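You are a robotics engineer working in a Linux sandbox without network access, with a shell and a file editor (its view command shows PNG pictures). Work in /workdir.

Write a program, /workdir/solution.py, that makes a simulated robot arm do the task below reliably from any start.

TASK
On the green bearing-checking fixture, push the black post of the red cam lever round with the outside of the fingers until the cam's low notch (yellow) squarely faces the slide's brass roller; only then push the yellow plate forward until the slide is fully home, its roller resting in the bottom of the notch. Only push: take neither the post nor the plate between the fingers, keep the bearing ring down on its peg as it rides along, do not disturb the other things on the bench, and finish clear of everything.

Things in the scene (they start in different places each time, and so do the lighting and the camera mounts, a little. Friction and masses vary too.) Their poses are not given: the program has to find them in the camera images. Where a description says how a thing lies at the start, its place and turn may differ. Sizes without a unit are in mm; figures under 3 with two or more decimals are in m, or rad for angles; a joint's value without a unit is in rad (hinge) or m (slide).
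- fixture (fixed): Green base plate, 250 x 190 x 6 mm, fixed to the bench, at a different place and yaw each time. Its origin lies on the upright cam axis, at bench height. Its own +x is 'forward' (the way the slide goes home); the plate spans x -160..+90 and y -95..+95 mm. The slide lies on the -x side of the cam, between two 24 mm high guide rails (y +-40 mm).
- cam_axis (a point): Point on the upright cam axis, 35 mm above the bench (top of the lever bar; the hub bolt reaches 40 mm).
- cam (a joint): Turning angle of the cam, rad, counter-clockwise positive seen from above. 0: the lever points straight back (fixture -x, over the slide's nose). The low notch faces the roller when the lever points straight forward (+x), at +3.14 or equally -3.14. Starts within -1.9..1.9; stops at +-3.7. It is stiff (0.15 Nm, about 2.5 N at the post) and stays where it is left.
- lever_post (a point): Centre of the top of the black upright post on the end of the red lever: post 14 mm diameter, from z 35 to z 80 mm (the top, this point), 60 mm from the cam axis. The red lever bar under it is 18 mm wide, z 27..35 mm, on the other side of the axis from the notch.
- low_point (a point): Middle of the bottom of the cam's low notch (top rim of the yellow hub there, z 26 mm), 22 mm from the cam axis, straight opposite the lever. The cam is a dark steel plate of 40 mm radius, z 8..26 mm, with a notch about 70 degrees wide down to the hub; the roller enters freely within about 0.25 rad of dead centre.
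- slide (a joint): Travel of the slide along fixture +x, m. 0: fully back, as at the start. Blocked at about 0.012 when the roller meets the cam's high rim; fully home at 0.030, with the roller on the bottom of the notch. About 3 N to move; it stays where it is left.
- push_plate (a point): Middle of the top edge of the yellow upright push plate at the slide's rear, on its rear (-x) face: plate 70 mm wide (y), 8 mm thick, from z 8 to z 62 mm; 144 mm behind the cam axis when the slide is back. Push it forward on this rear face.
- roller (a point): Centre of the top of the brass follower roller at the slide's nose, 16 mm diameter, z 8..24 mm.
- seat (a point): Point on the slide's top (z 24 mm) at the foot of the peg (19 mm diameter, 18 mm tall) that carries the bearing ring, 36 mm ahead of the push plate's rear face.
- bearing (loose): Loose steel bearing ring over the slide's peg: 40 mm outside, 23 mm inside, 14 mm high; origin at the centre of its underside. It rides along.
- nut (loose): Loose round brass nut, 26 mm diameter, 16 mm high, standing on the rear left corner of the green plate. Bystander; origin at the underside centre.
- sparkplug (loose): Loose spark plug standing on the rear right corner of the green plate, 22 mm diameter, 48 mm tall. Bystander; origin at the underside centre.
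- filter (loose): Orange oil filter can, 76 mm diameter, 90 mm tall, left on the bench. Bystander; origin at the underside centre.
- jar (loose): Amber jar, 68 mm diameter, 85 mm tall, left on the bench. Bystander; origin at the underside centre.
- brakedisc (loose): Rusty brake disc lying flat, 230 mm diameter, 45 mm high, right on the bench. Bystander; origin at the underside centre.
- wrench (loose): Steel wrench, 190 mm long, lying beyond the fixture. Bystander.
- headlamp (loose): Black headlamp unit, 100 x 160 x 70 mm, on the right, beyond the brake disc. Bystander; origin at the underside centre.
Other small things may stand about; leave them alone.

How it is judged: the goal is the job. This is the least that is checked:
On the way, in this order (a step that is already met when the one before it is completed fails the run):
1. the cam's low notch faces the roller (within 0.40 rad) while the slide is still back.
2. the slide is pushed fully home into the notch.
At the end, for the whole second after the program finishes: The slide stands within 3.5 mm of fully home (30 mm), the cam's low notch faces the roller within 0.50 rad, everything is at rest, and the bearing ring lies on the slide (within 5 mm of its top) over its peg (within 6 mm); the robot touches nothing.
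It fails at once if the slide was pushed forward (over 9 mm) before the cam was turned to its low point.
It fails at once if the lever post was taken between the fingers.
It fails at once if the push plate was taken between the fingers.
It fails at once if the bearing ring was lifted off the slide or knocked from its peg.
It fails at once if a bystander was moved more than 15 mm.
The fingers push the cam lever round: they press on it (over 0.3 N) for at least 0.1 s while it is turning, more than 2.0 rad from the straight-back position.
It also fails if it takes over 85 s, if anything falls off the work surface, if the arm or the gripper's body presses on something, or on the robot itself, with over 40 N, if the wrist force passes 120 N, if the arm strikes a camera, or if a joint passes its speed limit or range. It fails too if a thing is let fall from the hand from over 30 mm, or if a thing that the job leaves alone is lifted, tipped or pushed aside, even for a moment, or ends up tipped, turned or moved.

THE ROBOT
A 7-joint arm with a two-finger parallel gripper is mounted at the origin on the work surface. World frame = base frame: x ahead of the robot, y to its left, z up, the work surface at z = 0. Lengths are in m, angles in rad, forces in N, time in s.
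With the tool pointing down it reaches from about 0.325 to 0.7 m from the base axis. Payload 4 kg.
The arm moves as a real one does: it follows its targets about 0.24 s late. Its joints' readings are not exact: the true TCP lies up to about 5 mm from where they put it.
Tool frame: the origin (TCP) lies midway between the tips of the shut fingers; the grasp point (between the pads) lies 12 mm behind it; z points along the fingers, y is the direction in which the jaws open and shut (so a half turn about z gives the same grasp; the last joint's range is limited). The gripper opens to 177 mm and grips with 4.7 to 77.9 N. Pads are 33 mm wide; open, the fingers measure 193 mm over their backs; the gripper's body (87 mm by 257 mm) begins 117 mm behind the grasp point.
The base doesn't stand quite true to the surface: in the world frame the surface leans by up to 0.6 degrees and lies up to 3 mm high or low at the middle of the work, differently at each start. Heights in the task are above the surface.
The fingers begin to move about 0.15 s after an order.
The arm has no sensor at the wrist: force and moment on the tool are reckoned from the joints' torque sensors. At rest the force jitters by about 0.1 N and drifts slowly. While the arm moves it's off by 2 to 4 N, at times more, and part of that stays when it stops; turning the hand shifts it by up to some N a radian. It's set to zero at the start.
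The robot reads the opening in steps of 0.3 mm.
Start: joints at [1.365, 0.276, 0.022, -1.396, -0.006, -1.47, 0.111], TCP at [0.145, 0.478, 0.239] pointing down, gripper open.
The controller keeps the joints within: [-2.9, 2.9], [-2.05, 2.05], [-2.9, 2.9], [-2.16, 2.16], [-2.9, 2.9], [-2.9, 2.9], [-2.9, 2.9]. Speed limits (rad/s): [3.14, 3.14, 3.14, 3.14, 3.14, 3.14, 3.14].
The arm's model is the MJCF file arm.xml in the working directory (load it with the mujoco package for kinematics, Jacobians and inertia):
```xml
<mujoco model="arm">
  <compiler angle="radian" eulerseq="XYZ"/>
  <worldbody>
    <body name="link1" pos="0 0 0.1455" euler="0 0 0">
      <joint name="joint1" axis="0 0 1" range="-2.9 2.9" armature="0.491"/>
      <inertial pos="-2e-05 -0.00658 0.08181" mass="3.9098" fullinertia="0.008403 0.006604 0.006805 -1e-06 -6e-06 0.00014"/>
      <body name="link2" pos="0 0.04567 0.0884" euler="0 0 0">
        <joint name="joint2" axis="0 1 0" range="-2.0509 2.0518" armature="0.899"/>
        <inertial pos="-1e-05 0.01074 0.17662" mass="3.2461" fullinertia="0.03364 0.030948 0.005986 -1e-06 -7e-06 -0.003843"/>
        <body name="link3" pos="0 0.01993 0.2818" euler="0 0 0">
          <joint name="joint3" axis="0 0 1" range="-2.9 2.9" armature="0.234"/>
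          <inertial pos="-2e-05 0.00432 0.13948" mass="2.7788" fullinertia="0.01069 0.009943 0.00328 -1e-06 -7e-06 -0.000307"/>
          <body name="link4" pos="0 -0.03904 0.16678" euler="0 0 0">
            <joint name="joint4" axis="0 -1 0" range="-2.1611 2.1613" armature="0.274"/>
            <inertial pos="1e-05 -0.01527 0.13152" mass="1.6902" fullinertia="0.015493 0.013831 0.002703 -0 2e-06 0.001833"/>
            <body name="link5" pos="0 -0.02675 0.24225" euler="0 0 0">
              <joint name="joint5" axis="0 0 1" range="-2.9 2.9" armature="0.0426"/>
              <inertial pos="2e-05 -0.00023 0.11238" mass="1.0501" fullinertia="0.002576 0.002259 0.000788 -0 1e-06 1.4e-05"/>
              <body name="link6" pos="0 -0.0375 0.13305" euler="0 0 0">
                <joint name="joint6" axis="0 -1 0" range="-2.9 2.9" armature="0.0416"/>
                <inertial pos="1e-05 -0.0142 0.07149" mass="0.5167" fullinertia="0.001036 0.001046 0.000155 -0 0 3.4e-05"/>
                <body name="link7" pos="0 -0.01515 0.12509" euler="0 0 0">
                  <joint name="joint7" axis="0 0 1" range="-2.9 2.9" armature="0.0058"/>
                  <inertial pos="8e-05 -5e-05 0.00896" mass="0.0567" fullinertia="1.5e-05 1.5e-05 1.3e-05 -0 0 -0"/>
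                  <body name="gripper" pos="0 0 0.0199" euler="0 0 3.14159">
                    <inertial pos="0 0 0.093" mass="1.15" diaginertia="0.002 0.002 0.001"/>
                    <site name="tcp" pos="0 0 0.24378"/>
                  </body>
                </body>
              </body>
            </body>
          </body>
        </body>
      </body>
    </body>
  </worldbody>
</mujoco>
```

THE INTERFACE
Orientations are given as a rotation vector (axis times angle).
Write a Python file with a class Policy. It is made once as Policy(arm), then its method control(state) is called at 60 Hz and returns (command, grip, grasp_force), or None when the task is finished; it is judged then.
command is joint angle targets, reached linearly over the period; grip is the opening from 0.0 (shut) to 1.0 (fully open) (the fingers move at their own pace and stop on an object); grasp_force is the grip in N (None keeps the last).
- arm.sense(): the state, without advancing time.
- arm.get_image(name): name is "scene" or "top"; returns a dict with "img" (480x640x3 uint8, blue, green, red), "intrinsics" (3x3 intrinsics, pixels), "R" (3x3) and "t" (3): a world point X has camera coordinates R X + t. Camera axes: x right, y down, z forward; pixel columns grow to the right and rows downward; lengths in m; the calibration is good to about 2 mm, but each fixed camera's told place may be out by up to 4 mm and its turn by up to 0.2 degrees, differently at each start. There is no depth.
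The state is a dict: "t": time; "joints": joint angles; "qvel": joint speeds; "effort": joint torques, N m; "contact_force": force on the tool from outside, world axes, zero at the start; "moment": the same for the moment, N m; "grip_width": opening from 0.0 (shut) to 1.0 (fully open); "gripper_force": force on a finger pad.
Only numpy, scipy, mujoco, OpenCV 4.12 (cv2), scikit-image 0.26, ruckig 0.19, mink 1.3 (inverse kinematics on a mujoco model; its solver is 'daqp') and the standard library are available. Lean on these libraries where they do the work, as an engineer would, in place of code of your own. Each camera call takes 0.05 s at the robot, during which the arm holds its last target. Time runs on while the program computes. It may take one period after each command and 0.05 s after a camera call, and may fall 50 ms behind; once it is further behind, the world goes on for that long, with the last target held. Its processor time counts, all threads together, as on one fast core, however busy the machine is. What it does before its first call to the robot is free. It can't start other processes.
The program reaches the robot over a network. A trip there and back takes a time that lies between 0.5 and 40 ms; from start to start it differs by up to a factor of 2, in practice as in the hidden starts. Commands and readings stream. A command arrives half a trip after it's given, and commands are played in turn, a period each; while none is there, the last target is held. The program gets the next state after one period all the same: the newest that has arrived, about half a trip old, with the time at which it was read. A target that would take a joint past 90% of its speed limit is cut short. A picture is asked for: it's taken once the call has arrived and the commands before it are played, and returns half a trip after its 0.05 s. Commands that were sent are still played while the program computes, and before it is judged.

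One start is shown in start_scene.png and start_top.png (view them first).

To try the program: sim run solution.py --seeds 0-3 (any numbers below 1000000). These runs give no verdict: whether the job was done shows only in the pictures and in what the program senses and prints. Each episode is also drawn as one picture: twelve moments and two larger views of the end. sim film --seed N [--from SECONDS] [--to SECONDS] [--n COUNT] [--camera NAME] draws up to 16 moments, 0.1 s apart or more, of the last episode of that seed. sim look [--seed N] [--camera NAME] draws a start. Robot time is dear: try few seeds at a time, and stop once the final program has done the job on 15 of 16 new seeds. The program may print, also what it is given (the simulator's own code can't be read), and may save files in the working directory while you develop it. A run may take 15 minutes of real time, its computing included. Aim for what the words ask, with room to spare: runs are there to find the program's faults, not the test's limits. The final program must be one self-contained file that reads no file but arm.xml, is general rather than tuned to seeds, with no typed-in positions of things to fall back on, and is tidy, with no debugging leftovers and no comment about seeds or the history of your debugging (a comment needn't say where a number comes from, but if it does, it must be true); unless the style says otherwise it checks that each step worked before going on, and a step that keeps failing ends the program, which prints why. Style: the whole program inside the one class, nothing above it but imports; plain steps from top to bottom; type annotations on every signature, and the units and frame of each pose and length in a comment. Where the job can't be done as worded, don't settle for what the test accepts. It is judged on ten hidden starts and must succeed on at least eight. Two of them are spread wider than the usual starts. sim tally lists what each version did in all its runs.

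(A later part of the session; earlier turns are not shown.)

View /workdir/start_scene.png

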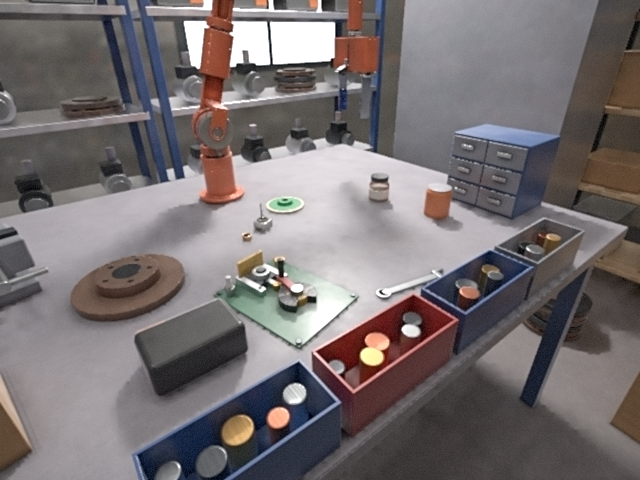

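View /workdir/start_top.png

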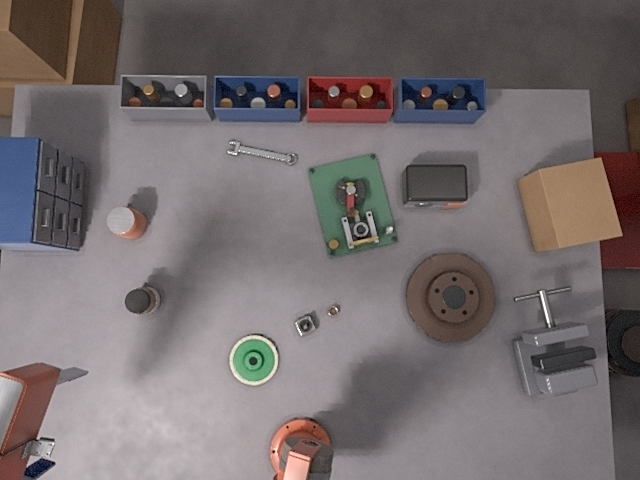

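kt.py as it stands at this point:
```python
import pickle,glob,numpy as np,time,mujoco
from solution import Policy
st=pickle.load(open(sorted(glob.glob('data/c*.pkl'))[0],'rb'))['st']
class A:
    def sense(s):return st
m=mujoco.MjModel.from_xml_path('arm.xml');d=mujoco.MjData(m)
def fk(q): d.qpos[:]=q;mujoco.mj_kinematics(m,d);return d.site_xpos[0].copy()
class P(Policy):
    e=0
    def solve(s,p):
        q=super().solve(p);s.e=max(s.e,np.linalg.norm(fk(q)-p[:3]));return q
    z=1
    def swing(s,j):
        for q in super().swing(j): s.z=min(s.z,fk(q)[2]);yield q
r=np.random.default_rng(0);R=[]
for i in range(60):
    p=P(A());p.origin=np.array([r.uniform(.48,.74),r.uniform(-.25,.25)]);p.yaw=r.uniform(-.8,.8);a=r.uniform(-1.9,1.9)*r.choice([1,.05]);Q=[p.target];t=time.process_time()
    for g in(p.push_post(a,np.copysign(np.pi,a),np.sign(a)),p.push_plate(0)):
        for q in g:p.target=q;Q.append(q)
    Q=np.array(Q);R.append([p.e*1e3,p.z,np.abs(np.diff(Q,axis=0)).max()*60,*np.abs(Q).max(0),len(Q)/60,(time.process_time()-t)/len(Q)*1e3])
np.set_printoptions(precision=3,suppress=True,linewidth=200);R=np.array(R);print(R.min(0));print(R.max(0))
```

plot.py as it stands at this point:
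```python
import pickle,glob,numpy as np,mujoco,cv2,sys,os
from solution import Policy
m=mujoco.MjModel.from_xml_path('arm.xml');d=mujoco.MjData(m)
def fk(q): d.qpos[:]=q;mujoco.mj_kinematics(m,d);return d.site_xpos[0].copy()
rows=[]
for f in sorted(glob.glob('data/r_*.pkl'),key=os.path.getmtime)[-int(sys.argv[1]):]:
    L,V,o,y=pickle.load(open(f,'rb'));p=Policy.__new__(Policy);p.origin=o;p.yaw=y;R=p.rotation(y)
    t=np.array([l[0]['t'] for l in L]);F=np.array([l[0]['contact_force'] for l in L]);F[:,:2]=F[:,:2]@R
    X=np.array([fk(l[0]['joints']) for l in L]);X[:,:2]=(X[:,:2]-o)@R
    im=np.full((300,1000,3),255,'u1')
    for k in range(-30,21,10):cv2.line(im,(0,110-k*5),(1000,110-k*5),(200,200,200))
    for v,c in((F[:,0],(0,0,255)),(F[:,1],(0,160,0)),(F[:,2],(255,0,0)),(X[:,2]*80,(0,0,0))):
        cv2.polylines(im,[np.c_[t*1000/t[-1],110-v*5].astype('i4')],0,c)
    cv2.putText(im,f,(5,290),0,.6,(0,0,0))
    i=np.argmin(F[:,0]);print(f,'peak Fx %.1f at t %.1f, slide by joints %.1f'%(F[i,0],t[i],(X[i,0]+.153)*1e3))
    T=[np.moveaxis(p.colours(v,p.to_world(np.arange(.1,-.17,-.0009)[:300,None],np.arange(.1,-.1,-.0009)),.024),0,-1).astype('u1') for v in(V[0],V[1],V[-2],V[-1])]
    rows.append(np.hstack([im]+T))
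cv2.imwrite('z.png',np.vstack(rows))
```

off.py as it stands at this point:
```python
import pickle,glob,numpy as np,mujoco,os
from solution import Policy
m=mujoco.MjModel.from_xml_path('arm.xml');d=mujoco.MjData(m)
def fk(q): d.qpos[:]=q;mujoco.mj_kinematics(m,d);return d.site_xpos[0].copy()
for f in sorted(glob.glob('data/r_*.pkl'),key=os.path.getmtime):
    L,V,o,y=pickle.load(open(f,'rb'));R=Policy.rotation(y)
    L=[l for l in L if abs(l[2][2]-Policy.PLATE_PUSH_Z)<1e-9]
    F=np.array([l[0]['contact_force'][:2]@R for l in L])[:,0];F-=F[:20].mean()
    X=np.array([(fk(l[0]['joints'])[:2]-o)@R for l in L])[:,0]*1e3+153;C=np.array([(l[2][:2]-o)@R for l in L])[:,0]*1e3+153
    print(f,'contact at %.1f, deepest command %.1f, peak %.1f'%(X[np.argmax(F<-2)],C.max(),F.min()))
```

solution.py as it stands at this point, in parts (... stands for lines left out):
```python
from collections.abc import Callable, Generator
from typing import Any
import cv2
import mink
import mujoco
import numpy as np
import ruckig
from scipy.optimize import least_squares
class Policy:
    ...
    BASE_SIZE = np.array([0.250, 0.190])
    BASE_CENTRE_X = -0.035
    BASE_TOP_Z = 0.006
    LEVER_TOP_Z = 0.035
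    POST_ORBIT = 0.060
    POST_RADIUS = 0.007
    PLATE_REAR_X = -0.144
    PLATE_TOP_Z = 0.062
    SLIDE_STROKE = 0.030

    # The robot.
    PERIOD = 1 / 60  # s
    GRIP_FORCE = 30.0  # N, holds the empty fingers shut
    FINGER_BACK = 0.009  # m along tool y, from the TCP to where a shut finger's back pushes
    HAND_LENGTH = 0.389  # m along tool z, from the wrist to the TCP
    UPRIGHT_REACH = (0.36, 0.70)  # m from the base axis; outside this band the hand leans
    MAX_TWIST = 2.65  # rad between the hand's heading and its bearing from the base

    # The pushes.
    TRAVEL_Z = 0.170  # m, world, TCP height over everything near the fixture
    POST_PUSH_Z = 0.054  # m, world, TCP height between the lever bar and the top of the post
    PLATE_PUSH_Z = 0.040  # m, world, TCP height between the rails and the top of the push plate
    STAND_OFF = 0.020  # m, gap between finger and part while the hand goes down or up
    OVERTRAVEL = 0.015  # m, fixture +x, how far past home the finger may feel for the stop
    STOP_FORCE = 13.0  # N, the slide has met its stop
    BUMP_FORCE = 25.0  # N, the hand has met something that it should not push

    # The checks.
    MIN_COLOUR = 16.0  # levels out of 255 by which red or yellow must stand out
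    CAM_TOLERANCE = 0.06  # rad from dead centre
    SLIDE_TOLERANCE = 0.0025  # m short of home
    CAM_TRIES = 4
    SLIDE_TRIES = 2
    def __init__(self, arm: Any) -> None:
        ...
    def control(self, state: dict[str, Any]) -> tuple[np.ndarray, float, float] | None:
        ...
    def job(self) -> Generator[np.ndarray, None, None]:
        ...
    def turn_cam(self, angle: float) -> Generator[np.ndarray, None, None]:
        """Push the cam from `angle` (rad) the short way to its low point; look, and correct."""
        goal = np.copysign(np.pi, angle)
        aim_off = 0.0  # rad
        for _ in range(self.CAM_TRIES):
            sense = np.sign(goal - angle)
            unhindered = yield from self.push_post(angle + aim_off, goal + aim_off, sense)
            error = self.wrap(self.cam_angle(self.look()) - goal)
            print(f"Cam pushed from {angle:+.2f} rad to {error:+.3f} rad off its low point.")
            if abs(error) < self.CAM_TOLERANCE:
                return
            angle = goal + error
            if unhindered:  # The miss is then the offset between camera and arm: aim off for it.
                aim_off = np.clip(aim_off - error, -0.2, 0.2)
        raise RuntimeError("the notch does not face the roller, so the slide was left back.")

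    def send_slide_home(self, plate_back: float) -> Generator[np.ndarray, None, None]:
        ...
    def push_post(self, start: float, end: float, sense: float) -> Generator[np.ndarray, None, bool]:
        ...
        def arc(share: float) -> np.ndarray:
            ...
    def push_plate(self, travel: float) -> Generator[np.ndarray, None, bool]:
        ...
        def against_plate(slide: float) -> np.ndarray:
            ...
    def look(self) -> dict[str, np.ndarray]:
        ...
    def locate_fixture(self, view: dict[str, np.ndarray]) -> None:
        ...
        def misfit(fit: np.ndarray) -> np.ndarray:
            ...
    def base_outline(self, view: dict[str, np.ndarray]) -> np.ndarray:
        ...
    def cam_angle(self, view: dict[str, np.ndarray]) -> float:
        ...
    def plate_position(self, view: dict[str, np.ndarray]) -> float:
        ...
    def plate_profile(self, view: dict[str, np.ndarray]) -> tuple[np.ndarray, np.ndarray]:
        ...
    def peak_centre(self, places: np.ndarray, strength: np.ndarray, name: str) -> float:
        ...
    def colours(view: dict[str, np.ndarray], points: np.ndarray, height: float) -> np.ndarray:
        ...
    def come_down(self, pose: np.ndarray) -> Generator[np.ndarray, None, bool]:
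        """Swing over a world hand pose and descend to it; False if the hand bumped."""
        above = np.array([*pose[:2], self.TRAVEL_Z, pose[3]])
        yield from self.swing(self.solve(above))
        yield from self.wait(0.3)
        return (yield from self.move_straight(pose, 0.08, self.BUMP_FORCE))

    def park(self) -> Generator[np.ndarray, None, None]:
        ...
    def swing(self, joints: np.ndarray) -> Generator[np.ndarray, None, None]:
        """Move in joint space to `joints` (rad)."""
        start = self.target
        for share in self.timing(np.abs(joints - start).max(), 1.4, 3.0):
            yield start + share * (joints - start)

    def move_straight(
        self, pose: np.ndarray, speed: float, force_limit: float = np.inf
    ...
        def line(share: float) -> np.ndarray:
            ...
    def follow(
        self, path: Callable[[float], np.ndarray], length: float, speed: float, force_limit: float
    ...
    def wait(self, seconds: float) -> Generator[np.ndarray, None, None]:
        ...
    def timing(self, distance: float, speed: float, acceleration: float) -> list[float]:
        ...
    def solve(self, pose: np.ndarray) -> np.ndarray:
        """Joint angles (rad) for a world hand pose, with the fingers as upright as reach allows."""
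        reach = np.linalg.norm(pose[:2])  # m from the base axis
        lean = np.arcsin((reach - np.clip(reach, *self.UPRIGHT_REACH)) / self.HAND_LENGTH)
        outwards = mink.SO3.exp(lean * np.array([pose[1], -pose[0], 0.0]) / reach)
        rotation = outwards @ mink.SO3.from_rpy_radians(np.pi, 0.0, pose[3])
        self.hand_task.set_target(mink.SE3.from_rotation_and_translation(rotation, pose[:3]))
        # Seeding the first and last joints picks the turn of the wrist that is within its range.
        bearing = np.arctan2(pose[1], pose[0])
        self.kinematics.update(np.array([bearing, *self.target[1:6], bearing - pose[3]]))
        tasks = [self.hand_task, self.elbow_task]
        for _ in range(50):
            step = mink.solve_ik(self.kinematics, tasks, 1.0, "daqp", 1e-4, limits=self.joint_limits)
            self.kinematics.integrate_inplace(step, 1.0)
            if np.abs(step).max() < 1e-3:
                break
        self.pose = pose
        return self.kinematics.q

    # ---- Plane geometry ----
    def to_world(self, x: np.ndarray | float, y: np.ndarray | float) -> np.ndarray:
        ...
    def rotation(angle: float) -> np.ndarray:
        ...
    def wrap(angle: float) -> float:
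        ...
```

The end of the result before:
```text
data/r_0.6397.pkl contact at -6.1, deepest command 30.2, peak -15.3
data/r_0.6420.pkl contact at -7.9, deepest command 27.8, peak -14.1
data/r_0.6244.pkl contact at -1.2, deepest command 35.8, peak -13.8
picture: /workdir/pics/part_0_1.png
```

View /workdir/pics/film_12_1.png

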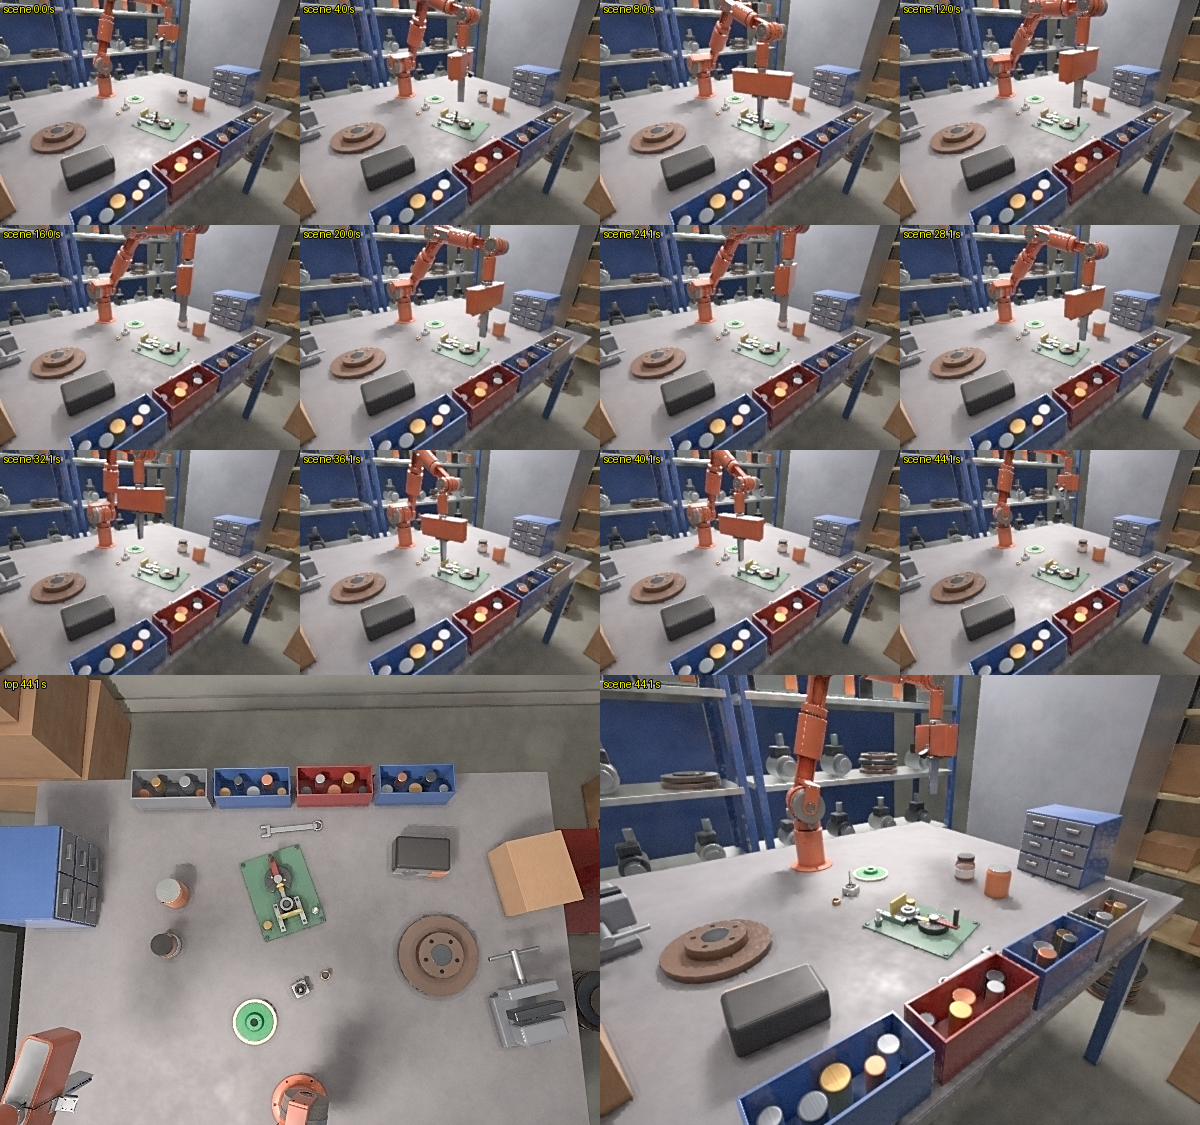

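```bash
cd /workdir; python - <<'E'
s=open('solution.py').read()
s=s.replace("OVERTRAVEL = 0.015","OVERTRAVEL = 0.022").replace("-0.2, 0.2)","-0.3, 0.3)")
s=s.replace("""        yield from self.wait(0.3)
""","""        yield from self.wait(0.3)
        if self.state["grip_width"] > 0.03:
            raise RuntimeError("the fingers have not shut, so they could straddle a part.")
""")
s=s.replace("""                break
        self.pose = pose
        return self.kinematics.q
""","""                self.pose = pose
                return self.kinematics.q
        raise RuntimeError("the fixture is out of the arm's reach.")
""")
s=s.replace('"""Move in joint space to `joints` (rad)."""','"""Move in joint space to `joints` (rad), at up to 1.4 rad/s."""')
open('solution.py','w').write(s)
E
sed -i "s/^class A:/st['grip_width']=0\nclass A:/" kt.py; python kt.py
cat solution.py dbg_tail.py > dbg.py; sim run dbg.py --seeds 20,23,37,38; python plot.py 4; python off.py
```

View /workdir/z.png

```text
[ 0.     0.17   1.4    1.367  0.506  0.026  1.4    0.004  1.47   0.911 24.1    0.162]
[ 0.001  0.17   1.4    1.367  0.853  0.026  2.125  0.029  1.607  2.807 28.517  0.185]
seed 20: ran (25.9 s)
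  peaks (forces smoothed over 0.04 s; joint_speed as a share of its limit): {'wrist_N': 16.45, 'joint_speed': 0.45}
  printed:
    Cam pushed from -1.23 rad to -0.058 rad off its low point.
    Slide pushed to 29.6 mm; stop felt: True.
    Done: the slide is home in the notch and the arm is parked.
    data/r_0.6668.pkl [ 0.66675142 -0.10681554] 0.016455523781520043
seed 23: ran (26.69 s)
  peaks (forces smoothed over 0.04 s; joint_speed as a share of its limit): {'wrist_N': 16.31, 'joint_speed': 0.45}
  printed:
    Cam pushed from -0.01 rad to -0.042 rad off its low point.
    Slide pushed to 29.9 mm; stop felt: True.
    Done: the slide is home in the notch and the arm is parked.
    data/r_0.5399.pkl [0.53989123 0.11260075] -0.2715527464556722
seed 37: ran (26.08 s)
  peaks (forces smoothed over 0.04 s; joint_speed as a share of its limit): {'wrist_N': 16.09, 'joint_speed': 0.46}
  printed:
    Cam pushed from +1.00 rad to -0.058 rad off its low point.
    Slide pushed to 29.8 mm; stop felt: True.
    Done: the slide is home in the notch and the arm is parked.
    data/r_0.5549.pkl [ 0.55488168 -0.07318917] 0.1433095988045885
seed 38: ran (25.84 s)
  peaks (forces smoothed over 0.04 s; joint_speed as a share of its limit): {'wrist_N': 17.11, 'joint_speed': 0.46}
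  printed:
    Cam pushed from +1.20 rad to -0.011 rad off its low point.
    Slide pushed to 29.8 mm; stop felt: True.
    Done: the slide is home in the notch and the arm is parked.
    data/r_0.6602.pkl [ 0.66023036 -0.16352066] 0.09803439373209955
seed 20 drawn, picture: /workdir/pics/film_16_20.png
seed 23 drawn, picture: /workdir/pics/film_16_23.png
seed 37 drawn, picture: /workdir/pics/film_16_37.png
seed 38 drawn, picture: /workdir/pics/film_16_38.png
4 run
data/r_0.6668.pkl peak Fx -8.6 at t 20.6, slide by joints 26.8
data/r_0.5399.pkl peak Fx -14.3 at t 21.9, slide by joints 26.0
data/r_0.6602.pkl peak Fx -12.3 at t 20.5, slide by joints 25.9
data/r_0.5549.pkl peak Fx -6.2 at t 20.8, slide by joints 25.1
data/r_0.6397.pkl contact at -6.1, deepest command 30.2, peak -15.3
data/r_0.6420.pkl contact at -7.9, deepest command 27.8, peak -14.1
data/r_0.6244.pkl contact at -1.2, deepest command 35.8, peak -13.8
data/r_0.6668.pkl contact at -3.3, deepest command 32.2, peak -12.9
data/r_0.5399.pkl contact at -4.1, deepest command 31.0, peak -14.1
data/r_0.6602.pkl contact at -4.3, deepest command 32.0, peak -11.7
data/r_0.5549.pkl contact at -4.9, deepest command 31.8, peak -13.5
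```

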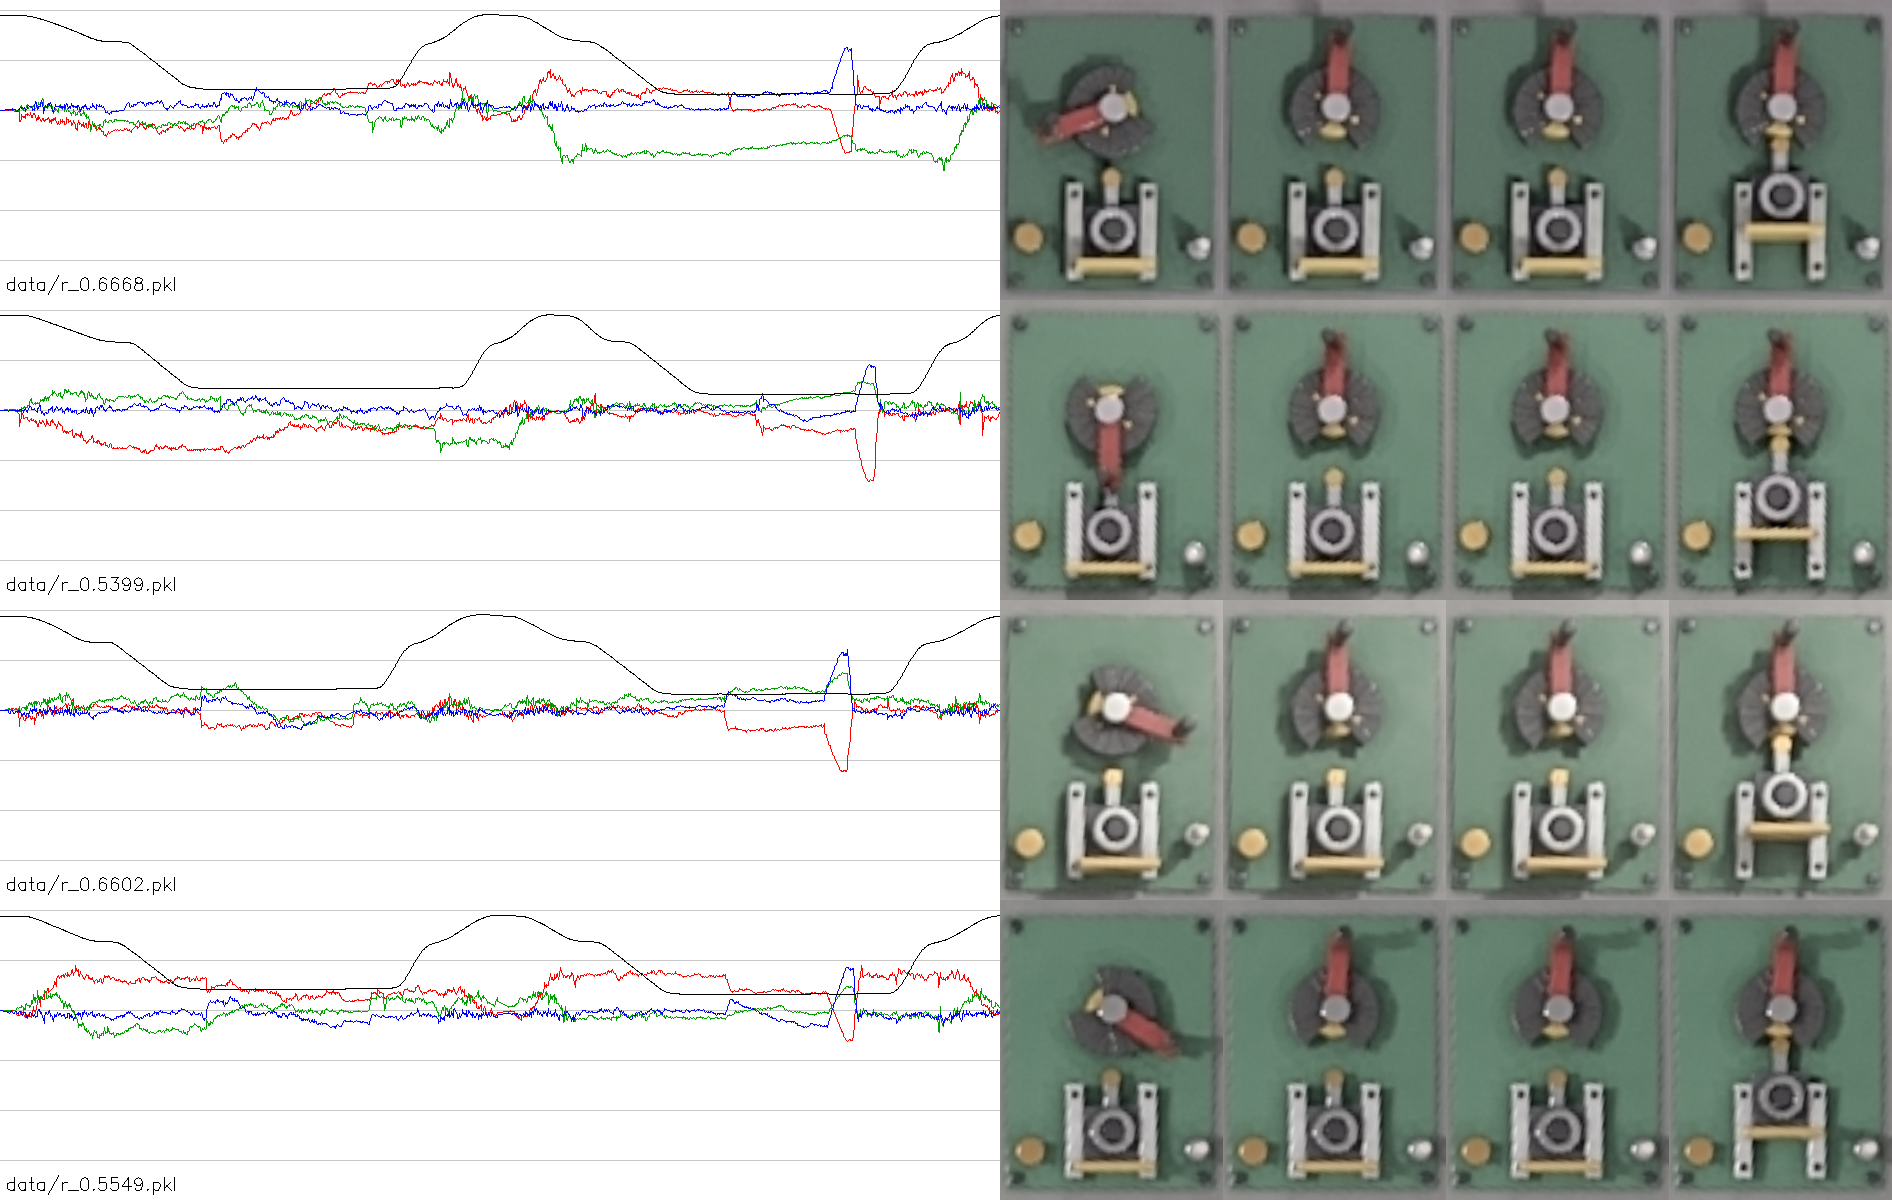

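```bash
cd /workdir; sed -i 's/FINGER_BACK = 0.009 /FINGER_BACK = 0.010 /' solution.py; grep -n "FINGER_BACK =" solution.py; sim run solution.py --seeds 1000-1007 | tee final1.txt
cat > ends.py <<'E'
import re,sys,cv2,numpy as np
T=[]
for s,f in re.findall(r'seed (\d+) drawn, picture: (\S+)',open(sys.argv[1]).read()):
    im=cv2.imread(f)[675:,:600];t=cv2.resize(im[120:330,170:410],None,fx=2,fy=2,interpolation=cv2.INTER_CUBIC);cv2.putText(t,s,(5,410),0,.7,(0,255,255),2);T.append(t)
cv2.imwrite('z.png',np.vstack([np.hstack(T[:4]),np.hstack(T[4:])]))
E
python ends.py final1.txt
```

View /workdir/z.png

```text
37:    FINGER_BACK = 0.010  # m along tool y, from the TCP to where a shut finger's back pushes
seed 1000: ran (25.86 s)
  peaks (forces smoothed over 0.04 s; joint_speed as a share of its limit): {'wrist_N': 17.27, 'joint_speed': 0.46}
  printed:
    Cam pushed from +1.17 rad to -0.008 rad off its low point.
    Slide pushed to 29.9 mm; stop felt: True.
    Done: the slide is home in the notch and the arm is parked.
seed 1001: ran (27.4 s)
  peaks (forces smoothed over 0.04 s; joint_speed as a share of its limit): {'wrist_N': 16.79, 'joint_speed': 0.46}
  printed:
    Cam pushed from -0.85 rad to -0.041 rad off its low point.
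    Slide pushed to 29.6 mm; stop felt: True.
    Done: the slide is home in the notch and the arm is parked.
seed 1002: ran (35.13 s)
  peaks (forces smoothed over 0.04 s; joint_speed as a share of its limit): {'wrist_N': 16.3, 'joint_speed': 0.46}
  printed:
    Cam pushed from +0.95 rad to -0.076 rad off its low point.
    Cam pushed from +3.07 rad to -0.018 rad off its low point.
    Slide pushed to 29.6 mm; stop felt: True.
    Done: the slide is home in the notch and the arm is parked.
seed 1003: ran (26.23 s)
  peaks (forces smoothed over 0.04 s; joint_speed as a share of its limit): {'wrist_N': 15.44, 'joint_speed': 0.45}
  printed:
    Cam pushed from -1.18 rad to +0.034 rad off its low point.
    Slide pushed to 29.8 mm; stop felt: True.
    Done: the slide is home in the notch and the arm is parked.
seed 1004: ran (34.75 s)
  peaks (forces smoothed over 0.04 s; joint_speed as a share of its limit): {'wrist_N': 18.73, 'joint_speed': 0.46}
  printed:
    Cam pushed from +1.36 rad to -0.142 rad off its low point.
    Cam pushed from +3.00 rad to -0.000 rad off its low point.
    Slide pushed to 29.7 mm; stop felt: True.
    Done: the slide is home in the notch and the arm is parked.
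seed 1005: ran (28.22 s)
  peaks (forces smoothed over 0.04 s; joint_speed as a share of its limit): {'wrist_N': 18.8, 'joint_speed': 0.46}
  printed:
    Cam pushed from -0.26 rad to -0.012 rad off its low point.
    Slide pushed to 29.8 mm; stop felt: True.
    Done: the slide is home in the notch and the arm is parked.
seed 1006: ran (25.94 s)
  peaks (forces smoothed over 0.04 s; joint_speed as a share of its limit): {'wrist_N': 17.26, 'joint_speed': 0.45}
  printed:
    Cam pushed from -0.92 rad to +0.014 rad off its low point.
    Slide pushed to 29.6 mm; stop felt: True.
    Done: the slide is home in the notch and the arm is parked.
seed 1007: ran (33.33 s)
  peaks (forces smoothed over 0.04 s; joint_speed as a share of its limit): {'wrist_N': 18.66, 'joint_speed': 0.46}
  printed:
    Cam pushed from +1.60 rad to -0.064 rad off its low point.
    Cam pushed from +3.08 rad to -0.008 rad off its low point.
    Slide pushed to 29.8 mm; stop felt: True.
    Done: the slide is home in the notch and the arm is parked.
seed 1000 drawn, picture: /workdir/pics/film_24_1000.png
seed 1001 drawn, picture: /workdir/pics/film_24_1001.png
seed 1002 drawn, picture: /workdir/pics/film_24_1002.png
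seed 1003 drawn, picture: /workdir/pics/film_24_1003.png
seed 1004 drawn, picture: /workdir/pics/film_24_1004.png
seed 1005 drawn, picture: /workdir/pics/film_24_1005.png
seed 1006 drawn, picture: /workdir/pics/film_24_1006.png
seed 1007 drawn, picture: /workdir/pics/film_24_1007.png
8 run
```

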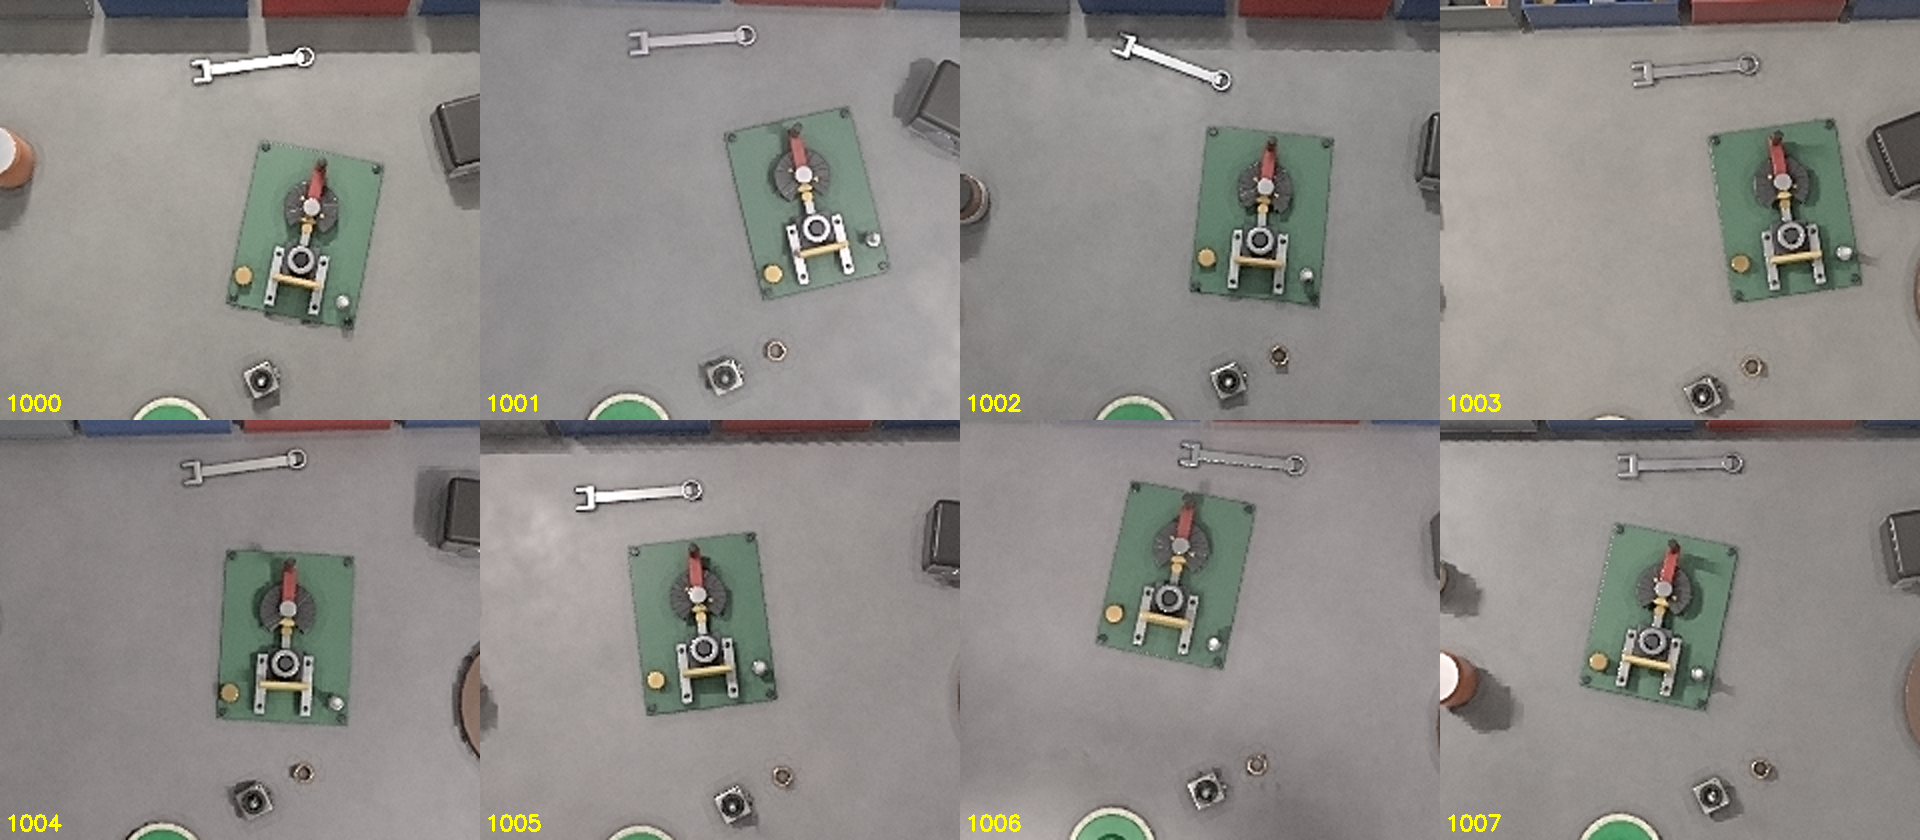

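```bash
cd /workdir; sim run solution.py --seeds 1008-1015 | tee final2.txt | grep -v drawn; python ends.py final2.txt; sim tally; sed -n 25,175p solution.py
```

View /workdir/z.png

```text
seed 1008: ran (24.15 s)
  peaks (forces smoothed over 0.04 s; joint_speed as a share of its limit): {'wrist_N': 16.66, 'joint_speed': 0.45}
  printed:
    Cam pushed from -1.63 rad to -0.005 rad off its low point.
    Slide pushed to 29.8 mm; stop felt: True.
    Done: the slide is home in the notch and the arm is parked.
seed 1009: ran (33.7 s)
  peaks (forces smoothed over 0.04 s; joint_speed as a share of its limit): {'wrist_N': 17.11, 'joint_speed': 0.45}
  printed:
    Cam pushed from +1.69 rad to -0.091 rad off its low point.
    Cam pushed from +3.05 rad to +0.006 rad off its low point.
    Slide pushed to 29.7 mm; stop felt: True.
    Done: the slide is home in the notch and the arm is parked.
seed 1010: ran (25.47 s)
  peaks (forces smoothed over 0.04 s; joint_speed as a share of its limit): {'wrist_N': 17.16, 'joint_speed': 0.45}
  printed:
    Cam pushed from -1.37 rad to +0.024 rad off its low point.
    Slide pushed to 29.7 mm; stop felt: True.
    Done: the slide is home in the notch and the arm is parked.
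seed 1011: ran (24.7 s)
  peaks (forces smoothed over 0.04 s; joint_speed as a share of its limit): {'wrist_N': 17.58, 'joint_speed': 0.45}
  printed:
    Cam pushed from +1.50 rad to +0.001 rad off its low point.
    Slide pushed to 29.7 mm; stop felt: True.
    Done: the slide is home in the notch and the arm is parked.
seed 1012: ran (24.23 s)
  peaks (forces smoothed over 0.04 s; joint_speed as a share of its limit): {'wrist_N': 16.46, 'joint_speed': 0.46}
  printed:
    Cam pushed from -1.61 rad to -0.027 rad off its low point.
    Slide pushed to 29.9 mm; stop felt: True.
    Done: the slide is home in the notch and the arm is parked.
seed 1013: ran (25.67 s)
  peaks (forces smoothed over 0.04 s; joint_speed as a share of its limit): {'wrist_N': 16.38, 'joint_speed': 0.45}
  printed:
    Cam pushed from -1.47 rad to +0.056 rad off its low point.
    Slide pushed to 29.6 mm; stop felt: True.
    Done: the slide is home in the notch and the arm is parked.
seed 1014: ran (25.41 s)
  peaks (forces smoothed over 0.04 s; joint_speed as a share of its limit): {'wrist_N': 17.81, 'joint_speed': 0.45}
  printed:
    Cam pushed from +1.41 rad to -0.026 rad off its low point.
    Slide pushed to 29.5 mm; stop felt: True.
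    Done: the slide is home in the notch and the arm is parked.
seed 1015: ran (26.24 s)
  peaks (forces smoothed over 0.04 s; joint_speed as a share of its limit): {'wrist_N': 18.34, 'joint_speed': 0.45}
  printed:
    Cam pushed from +0.97 rad to +0.002 rad off its low point.
    Slide pushed to 29.7 mm; stop felt: True.
    Done: the slide is home in the notch and the arm is parked.
8 run
version 1, cap.py: 8 runs, on seeds 0-7; peak wrist force 1 N, highest fall 0 mm, largest shift of a thing to be left alone 0 mm
version 2, grip.py: 1 runs, on seeds 0; peak wrist force 1 N, highest fall 0 mm, largest shift of a thing to be left alone 0 mm
version 3, dbg.py: 3 runs, on seeds 0-2; peak wrist force 18 N, highest fall 0 mm, largest shift of a thing to be left alone 0 mm
version 4, dbg.py: 4 runs, on seeds 20,23,37-38; peak wrist force 17 N, highest fall 0 mm, largest shift of a thing to be left alone 0 mm
version 5, solution.py as it stands: 16 runs, on seeds 1000-1015; peak wrist force 19 N, highest fall 0 mm, largest shift of a thing to be left alone 0 mm
    BASE_CENTRE_X = -0.035
    BASE_TOP_Z = 0.006
    LEVER_TOP_Z = 0.035
    POST_ORBIT = 0.060
    POST_RADIUS = 0.007
    PLATE_REAR_X = -0.144
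    PLATE_TOP_Z = 0.062
    SLIDE_STROKE = 0.030

    # The robot.
    PERIOD = 1 / 60  # s
    GRIP_FORCE = 30.0  # N, holds the empty fingers shut
    FINGER_BACK = 0.010  # m along tool y, from the TCP to where a shut finger's back pushes
    HAND_LENGTH = 0.389  # m along tool z, from the wrist to the TCP
    UPRIGHT_REACH = (0.36, 0.70)  # m from the base axis; outside this band the hand leans
    MAX_TWIST = 2.65  # rad between the hand's heading and its bearing from the base

    # The pushes.
    TRAVEL_Z = 0.170  # m, world, TCP height over everything near the fixture
    POST_PUSH_Z = 0.054  # m, world, TCP height between the lever bar and the top of the post
    PLATE_PUSH_Z = 0.040  # m, world, TCP height between the rails and the top of the push plate
    STAND_OFF = 0.020  # m, gap between finger and part while the hand goes down or up
    OVERTRAVEL = 0.022  # m, fixture +x, how far past home the finger may feel for the stop
    STOP_FORCE = 13.0  # N, the slide has met its stop
    BUMP_FORCE = 25.0  # N, the hand has met something that it should not push

    # The checks.
    MIN_COLOUR = 16.0  # levels out of 255 by which red or yellow must stand out
    CAM_TOLERANCE = 0.06  # rad from dead centre
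    SLIDE_TOLERANCE = 0.0025  # m short of home
    CAM_TRIES = 4
    SLIDE_TRIES = 2

    def __init__(self, arm: Any) -> None:
        model = mujoco.MjModel.from_xml_path("arm.xml")
        self.kinematics = mink.Configuration(model)
        self.hand_task = mink.FrameTask("tcp", "site", position_cost=1.0, orientation_cost=1.0)
        # Holding joint 3 at zero takes up the spare freedom and keeps the elbow upright.
        self.elbow_task = mink.PostureTask(model, cost=[0, 0, 0.1, 0, 0, 0, 0])
        self.elbow_task.set_target(np.zeros(7))
        self.joint_limits = [mink.ConfigurationLimit(model)]
        self.arm = arm
        self.state = arm.sense()
        self.parked = np.array(self.state["joints"])  # rad, out of the top camera's way
        self.target = self.parked.copy()  # rad, the last joint targets
        self.pose = np.zeros(4)  # the last hand pose solved for, world
        self.origin = np.zeros(2)  # m, world (x, y) of the cam axis, set by locate_fixture
        self.yaw = 0.0  # rad, world heading of fixture +x, set by locate_fixture
        self.steps = self.job()

    def control(self, state: dict[str, Any]) -> tuple[np.ndarray, float, float] | None:
        self.state = state
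        try:
            self.target = next(self.steps)
        except StopIteration:
            return None
        except RuntimeError as reason:
            print(f"Stopped: {reason}")
            return None
        return self.target, 0.0, self.GRIP_FORCE

    # ---- The job ----

    def job(self) -> Generator[np.ndarray, None, None]:
        view = self.look()
        self.locate_fixture(view)
        plate_back = self.plate_position(view)  # m, fixture x
        yield from self.turn_cam(self.cam_angle(view))
        yield from self.send_slide_home(plate_back)
        print("Done: the slide is home in the notch and the arm is parked.")

    def turn_cam(self, angle: float) -> Generator[np.ndarray, None, None]:
        """Push the cam from `angle` (rad) the short way to its low point; look, and correct."""
        goal = np.copysign(np.pi, angle)
        aim_off = 0.0  # rad
        for _ in range(self.CAM_TRIES):
            sense = np.sign(goal - angle)
            unhindered = yield from self.push_post(angle + aim_off, goal + aim_off, sense)
            error = self.wrap(self.cam_angle(self.look()) - goal)
            print(f"Cam pushed from {angle:+.2f} rad to {error:+.3f} rad off its low point.")
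            if abs(error) < self.CAM_TOLERANCE:
                return
            angle = goal + error
            if unhindered:  # The miss is then the offset between camera and arm: aim off for it.
                aim_off = np.clip(aim_off - error, -0.3, 0.3)
        raise RuntimeError("the notch does not face the roller, so the slide was left back.")

    def send_slide_home(self, plate_back: float) -> Generator[np.ndarray, None, None]:
        """Push until the stop is felt and a full stroke from `plate_back` (m, fixture x) is seen."""
        travel = 0.0  # m, fixture +x
        for _ in range(self.SLIDE_TRIES):
            stop_felt = yield from self.push_plate(travel)
            travel = self.plate_position(self.look()) - plate_back
            print(f"Slide pushed to {travel * 1000:.1f} mm; stop felt: {stop_felt}.")
            if stop_felt and travel > self.SLIDE_STROKE - self.SLIDE_TOLERANCE:
                return
        raise RuntimeError("the slide was not both felt and seen to be home.")

    def push_post(self, start: float, end: float, sense: float) -> Generator[np.ndarray, None, bool]:
        """Push the post between two cam angles (rad), then park; False if the hand bumped.

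        `sense` is +1 for counter-clockwise and -1 for clockwise.
        """
        start -= sense * self.STAND_OFF / self.POST_ORBIT  # come down short of the post
        # Either finger will do: take the one that twists the wrist least over the arc.
        bearing = np.arctan2(self.origin[1], self.origin[0])
        flip = np.pi * np.round((bearing - self.yaw - (start + end) / 2) / np.pi)

        def arc(share: float) -> np.ndarray:
            """World hand pose with a finger's back on the post, `share` of the way round."""
            angle = start + share * (end - start)
            post = self.to_world(-self.POST_ORBIT * np.cos(angle), -self.POST_ORBIT * np.sin(angle))
            # The finger's back stays parallel to the lever as far as the wrist's range allows.
            twist = self.yaw + angle + flip - np.arctan2(post[1], post[0])
            face = self.yaw + angle + np.clip(twist, -self.MAX_TWIST, self.MAX_TWIST) - twist
            ahead = sense * np.array([np.sin(face), -np.cos(face)])
            tcp = post - ahead * (self.POST_RADIUS + self.FINGER_BACK)
            return np.array([*tcp, self.POST_PUSH_Z, face + flip])

        unhindered = yield from self.come_down(arc(0.0))
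        if unhindered:
            length = self.POST_ORBIT * abs(end - start)  # m
            unhindered = yield from self.follow(arc, length, 0.04, self.BUMP_FORCE)
            if unhindered:
                yield from self.wait(0.6)
            face = self.pose[3] - flip  # rad, world
            back = -sense * self.STAND_OFF * np.array([np.sin(face), -np.cos(face), 0, 0])
            yield from self.move_straight(self.pose + back, 0.06)
        yield from self.park()
        return unhindered

    def push_plate(self, travel: float) -> Generator[np.ndarray, None, bool]:
        """Push the slide on from `travel` (m, fixture +x), then park; True if a stop was felt."""
        bearing = np.arctan2(self.origin[1], self.origin[0])
        heading = bearing + self.wrap(2 * (self.yaw + np.pi / 2 - bearing)) / 2  # rad, world

        def against_plate(slide: float) -> np.ndarray:
            """World hand pose with a finger's back on the push plate at travel `slide` (m)."""
            tcp = self.to_world(self.PLATE_REAR_X - self.FINGER_BACK + slide, 0.0)
            return np.array([*tcp, self.PLATE_PUSH_Z, heading])

        stop_felt = False
        ready = against_plate(travel - self.STAND_OFF)
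        if (yield from self.come_down(ready)):
            past_home = against_plate(self.SLIDE_STROKE + self.OVERTRAVEL)
            stop_felt = not (yield from self.move_straight(past_home, 0.012, self.STOP_FORCE))
            yield from self.move_straight(ready, 0.08)
        yield from self.park()
        return stop_felt

    # ---- Seeing ----
```

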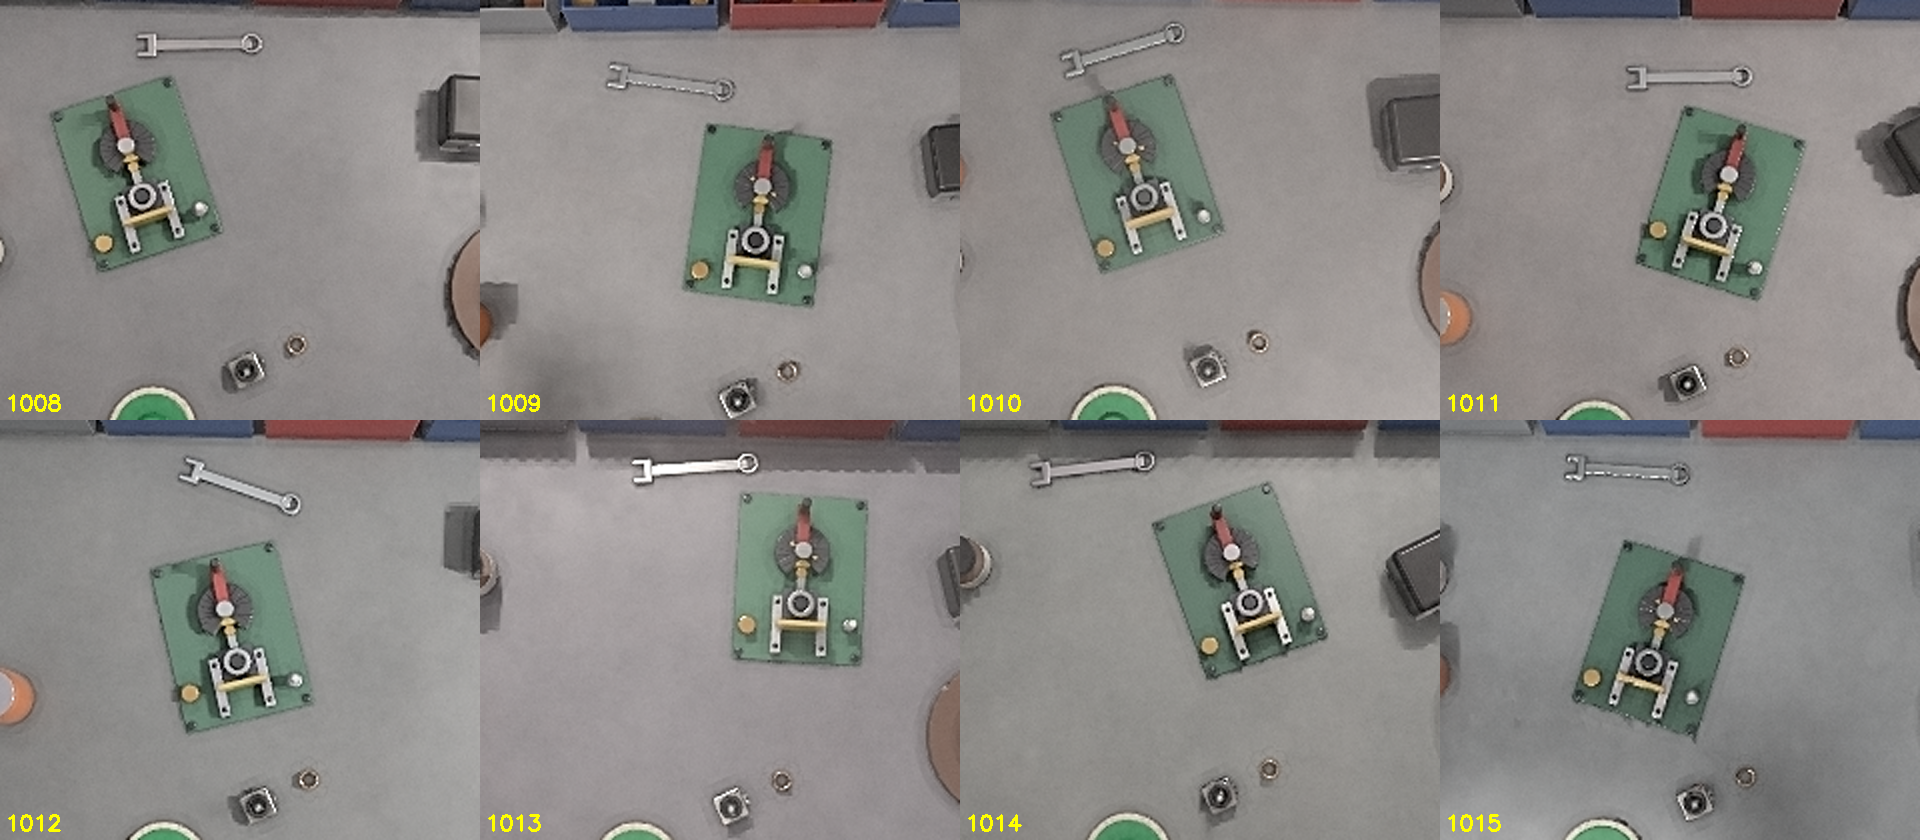

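```bash
cd /workdir; rm -rf cap.py rect.py grip.py vt.py kt.py dbg.py dbg_tail.py plot.py off.py ends.py z.png z2.png final1.txt final2.txt data __pycache__; ls; head -14 solution.py
```

```text
arm.xml
pics
solution.py
start_scene.png
start_top.png
from collections.abc import Callable, Generator
from typing import Any

import cv2
import mink
import mujoco
import numpy as np
import ruckig
from scipy.optimize import least_squares


class Policy:
    """Turns the cam to its low point, then pushes the slide home, with the back of a shut finger.
```

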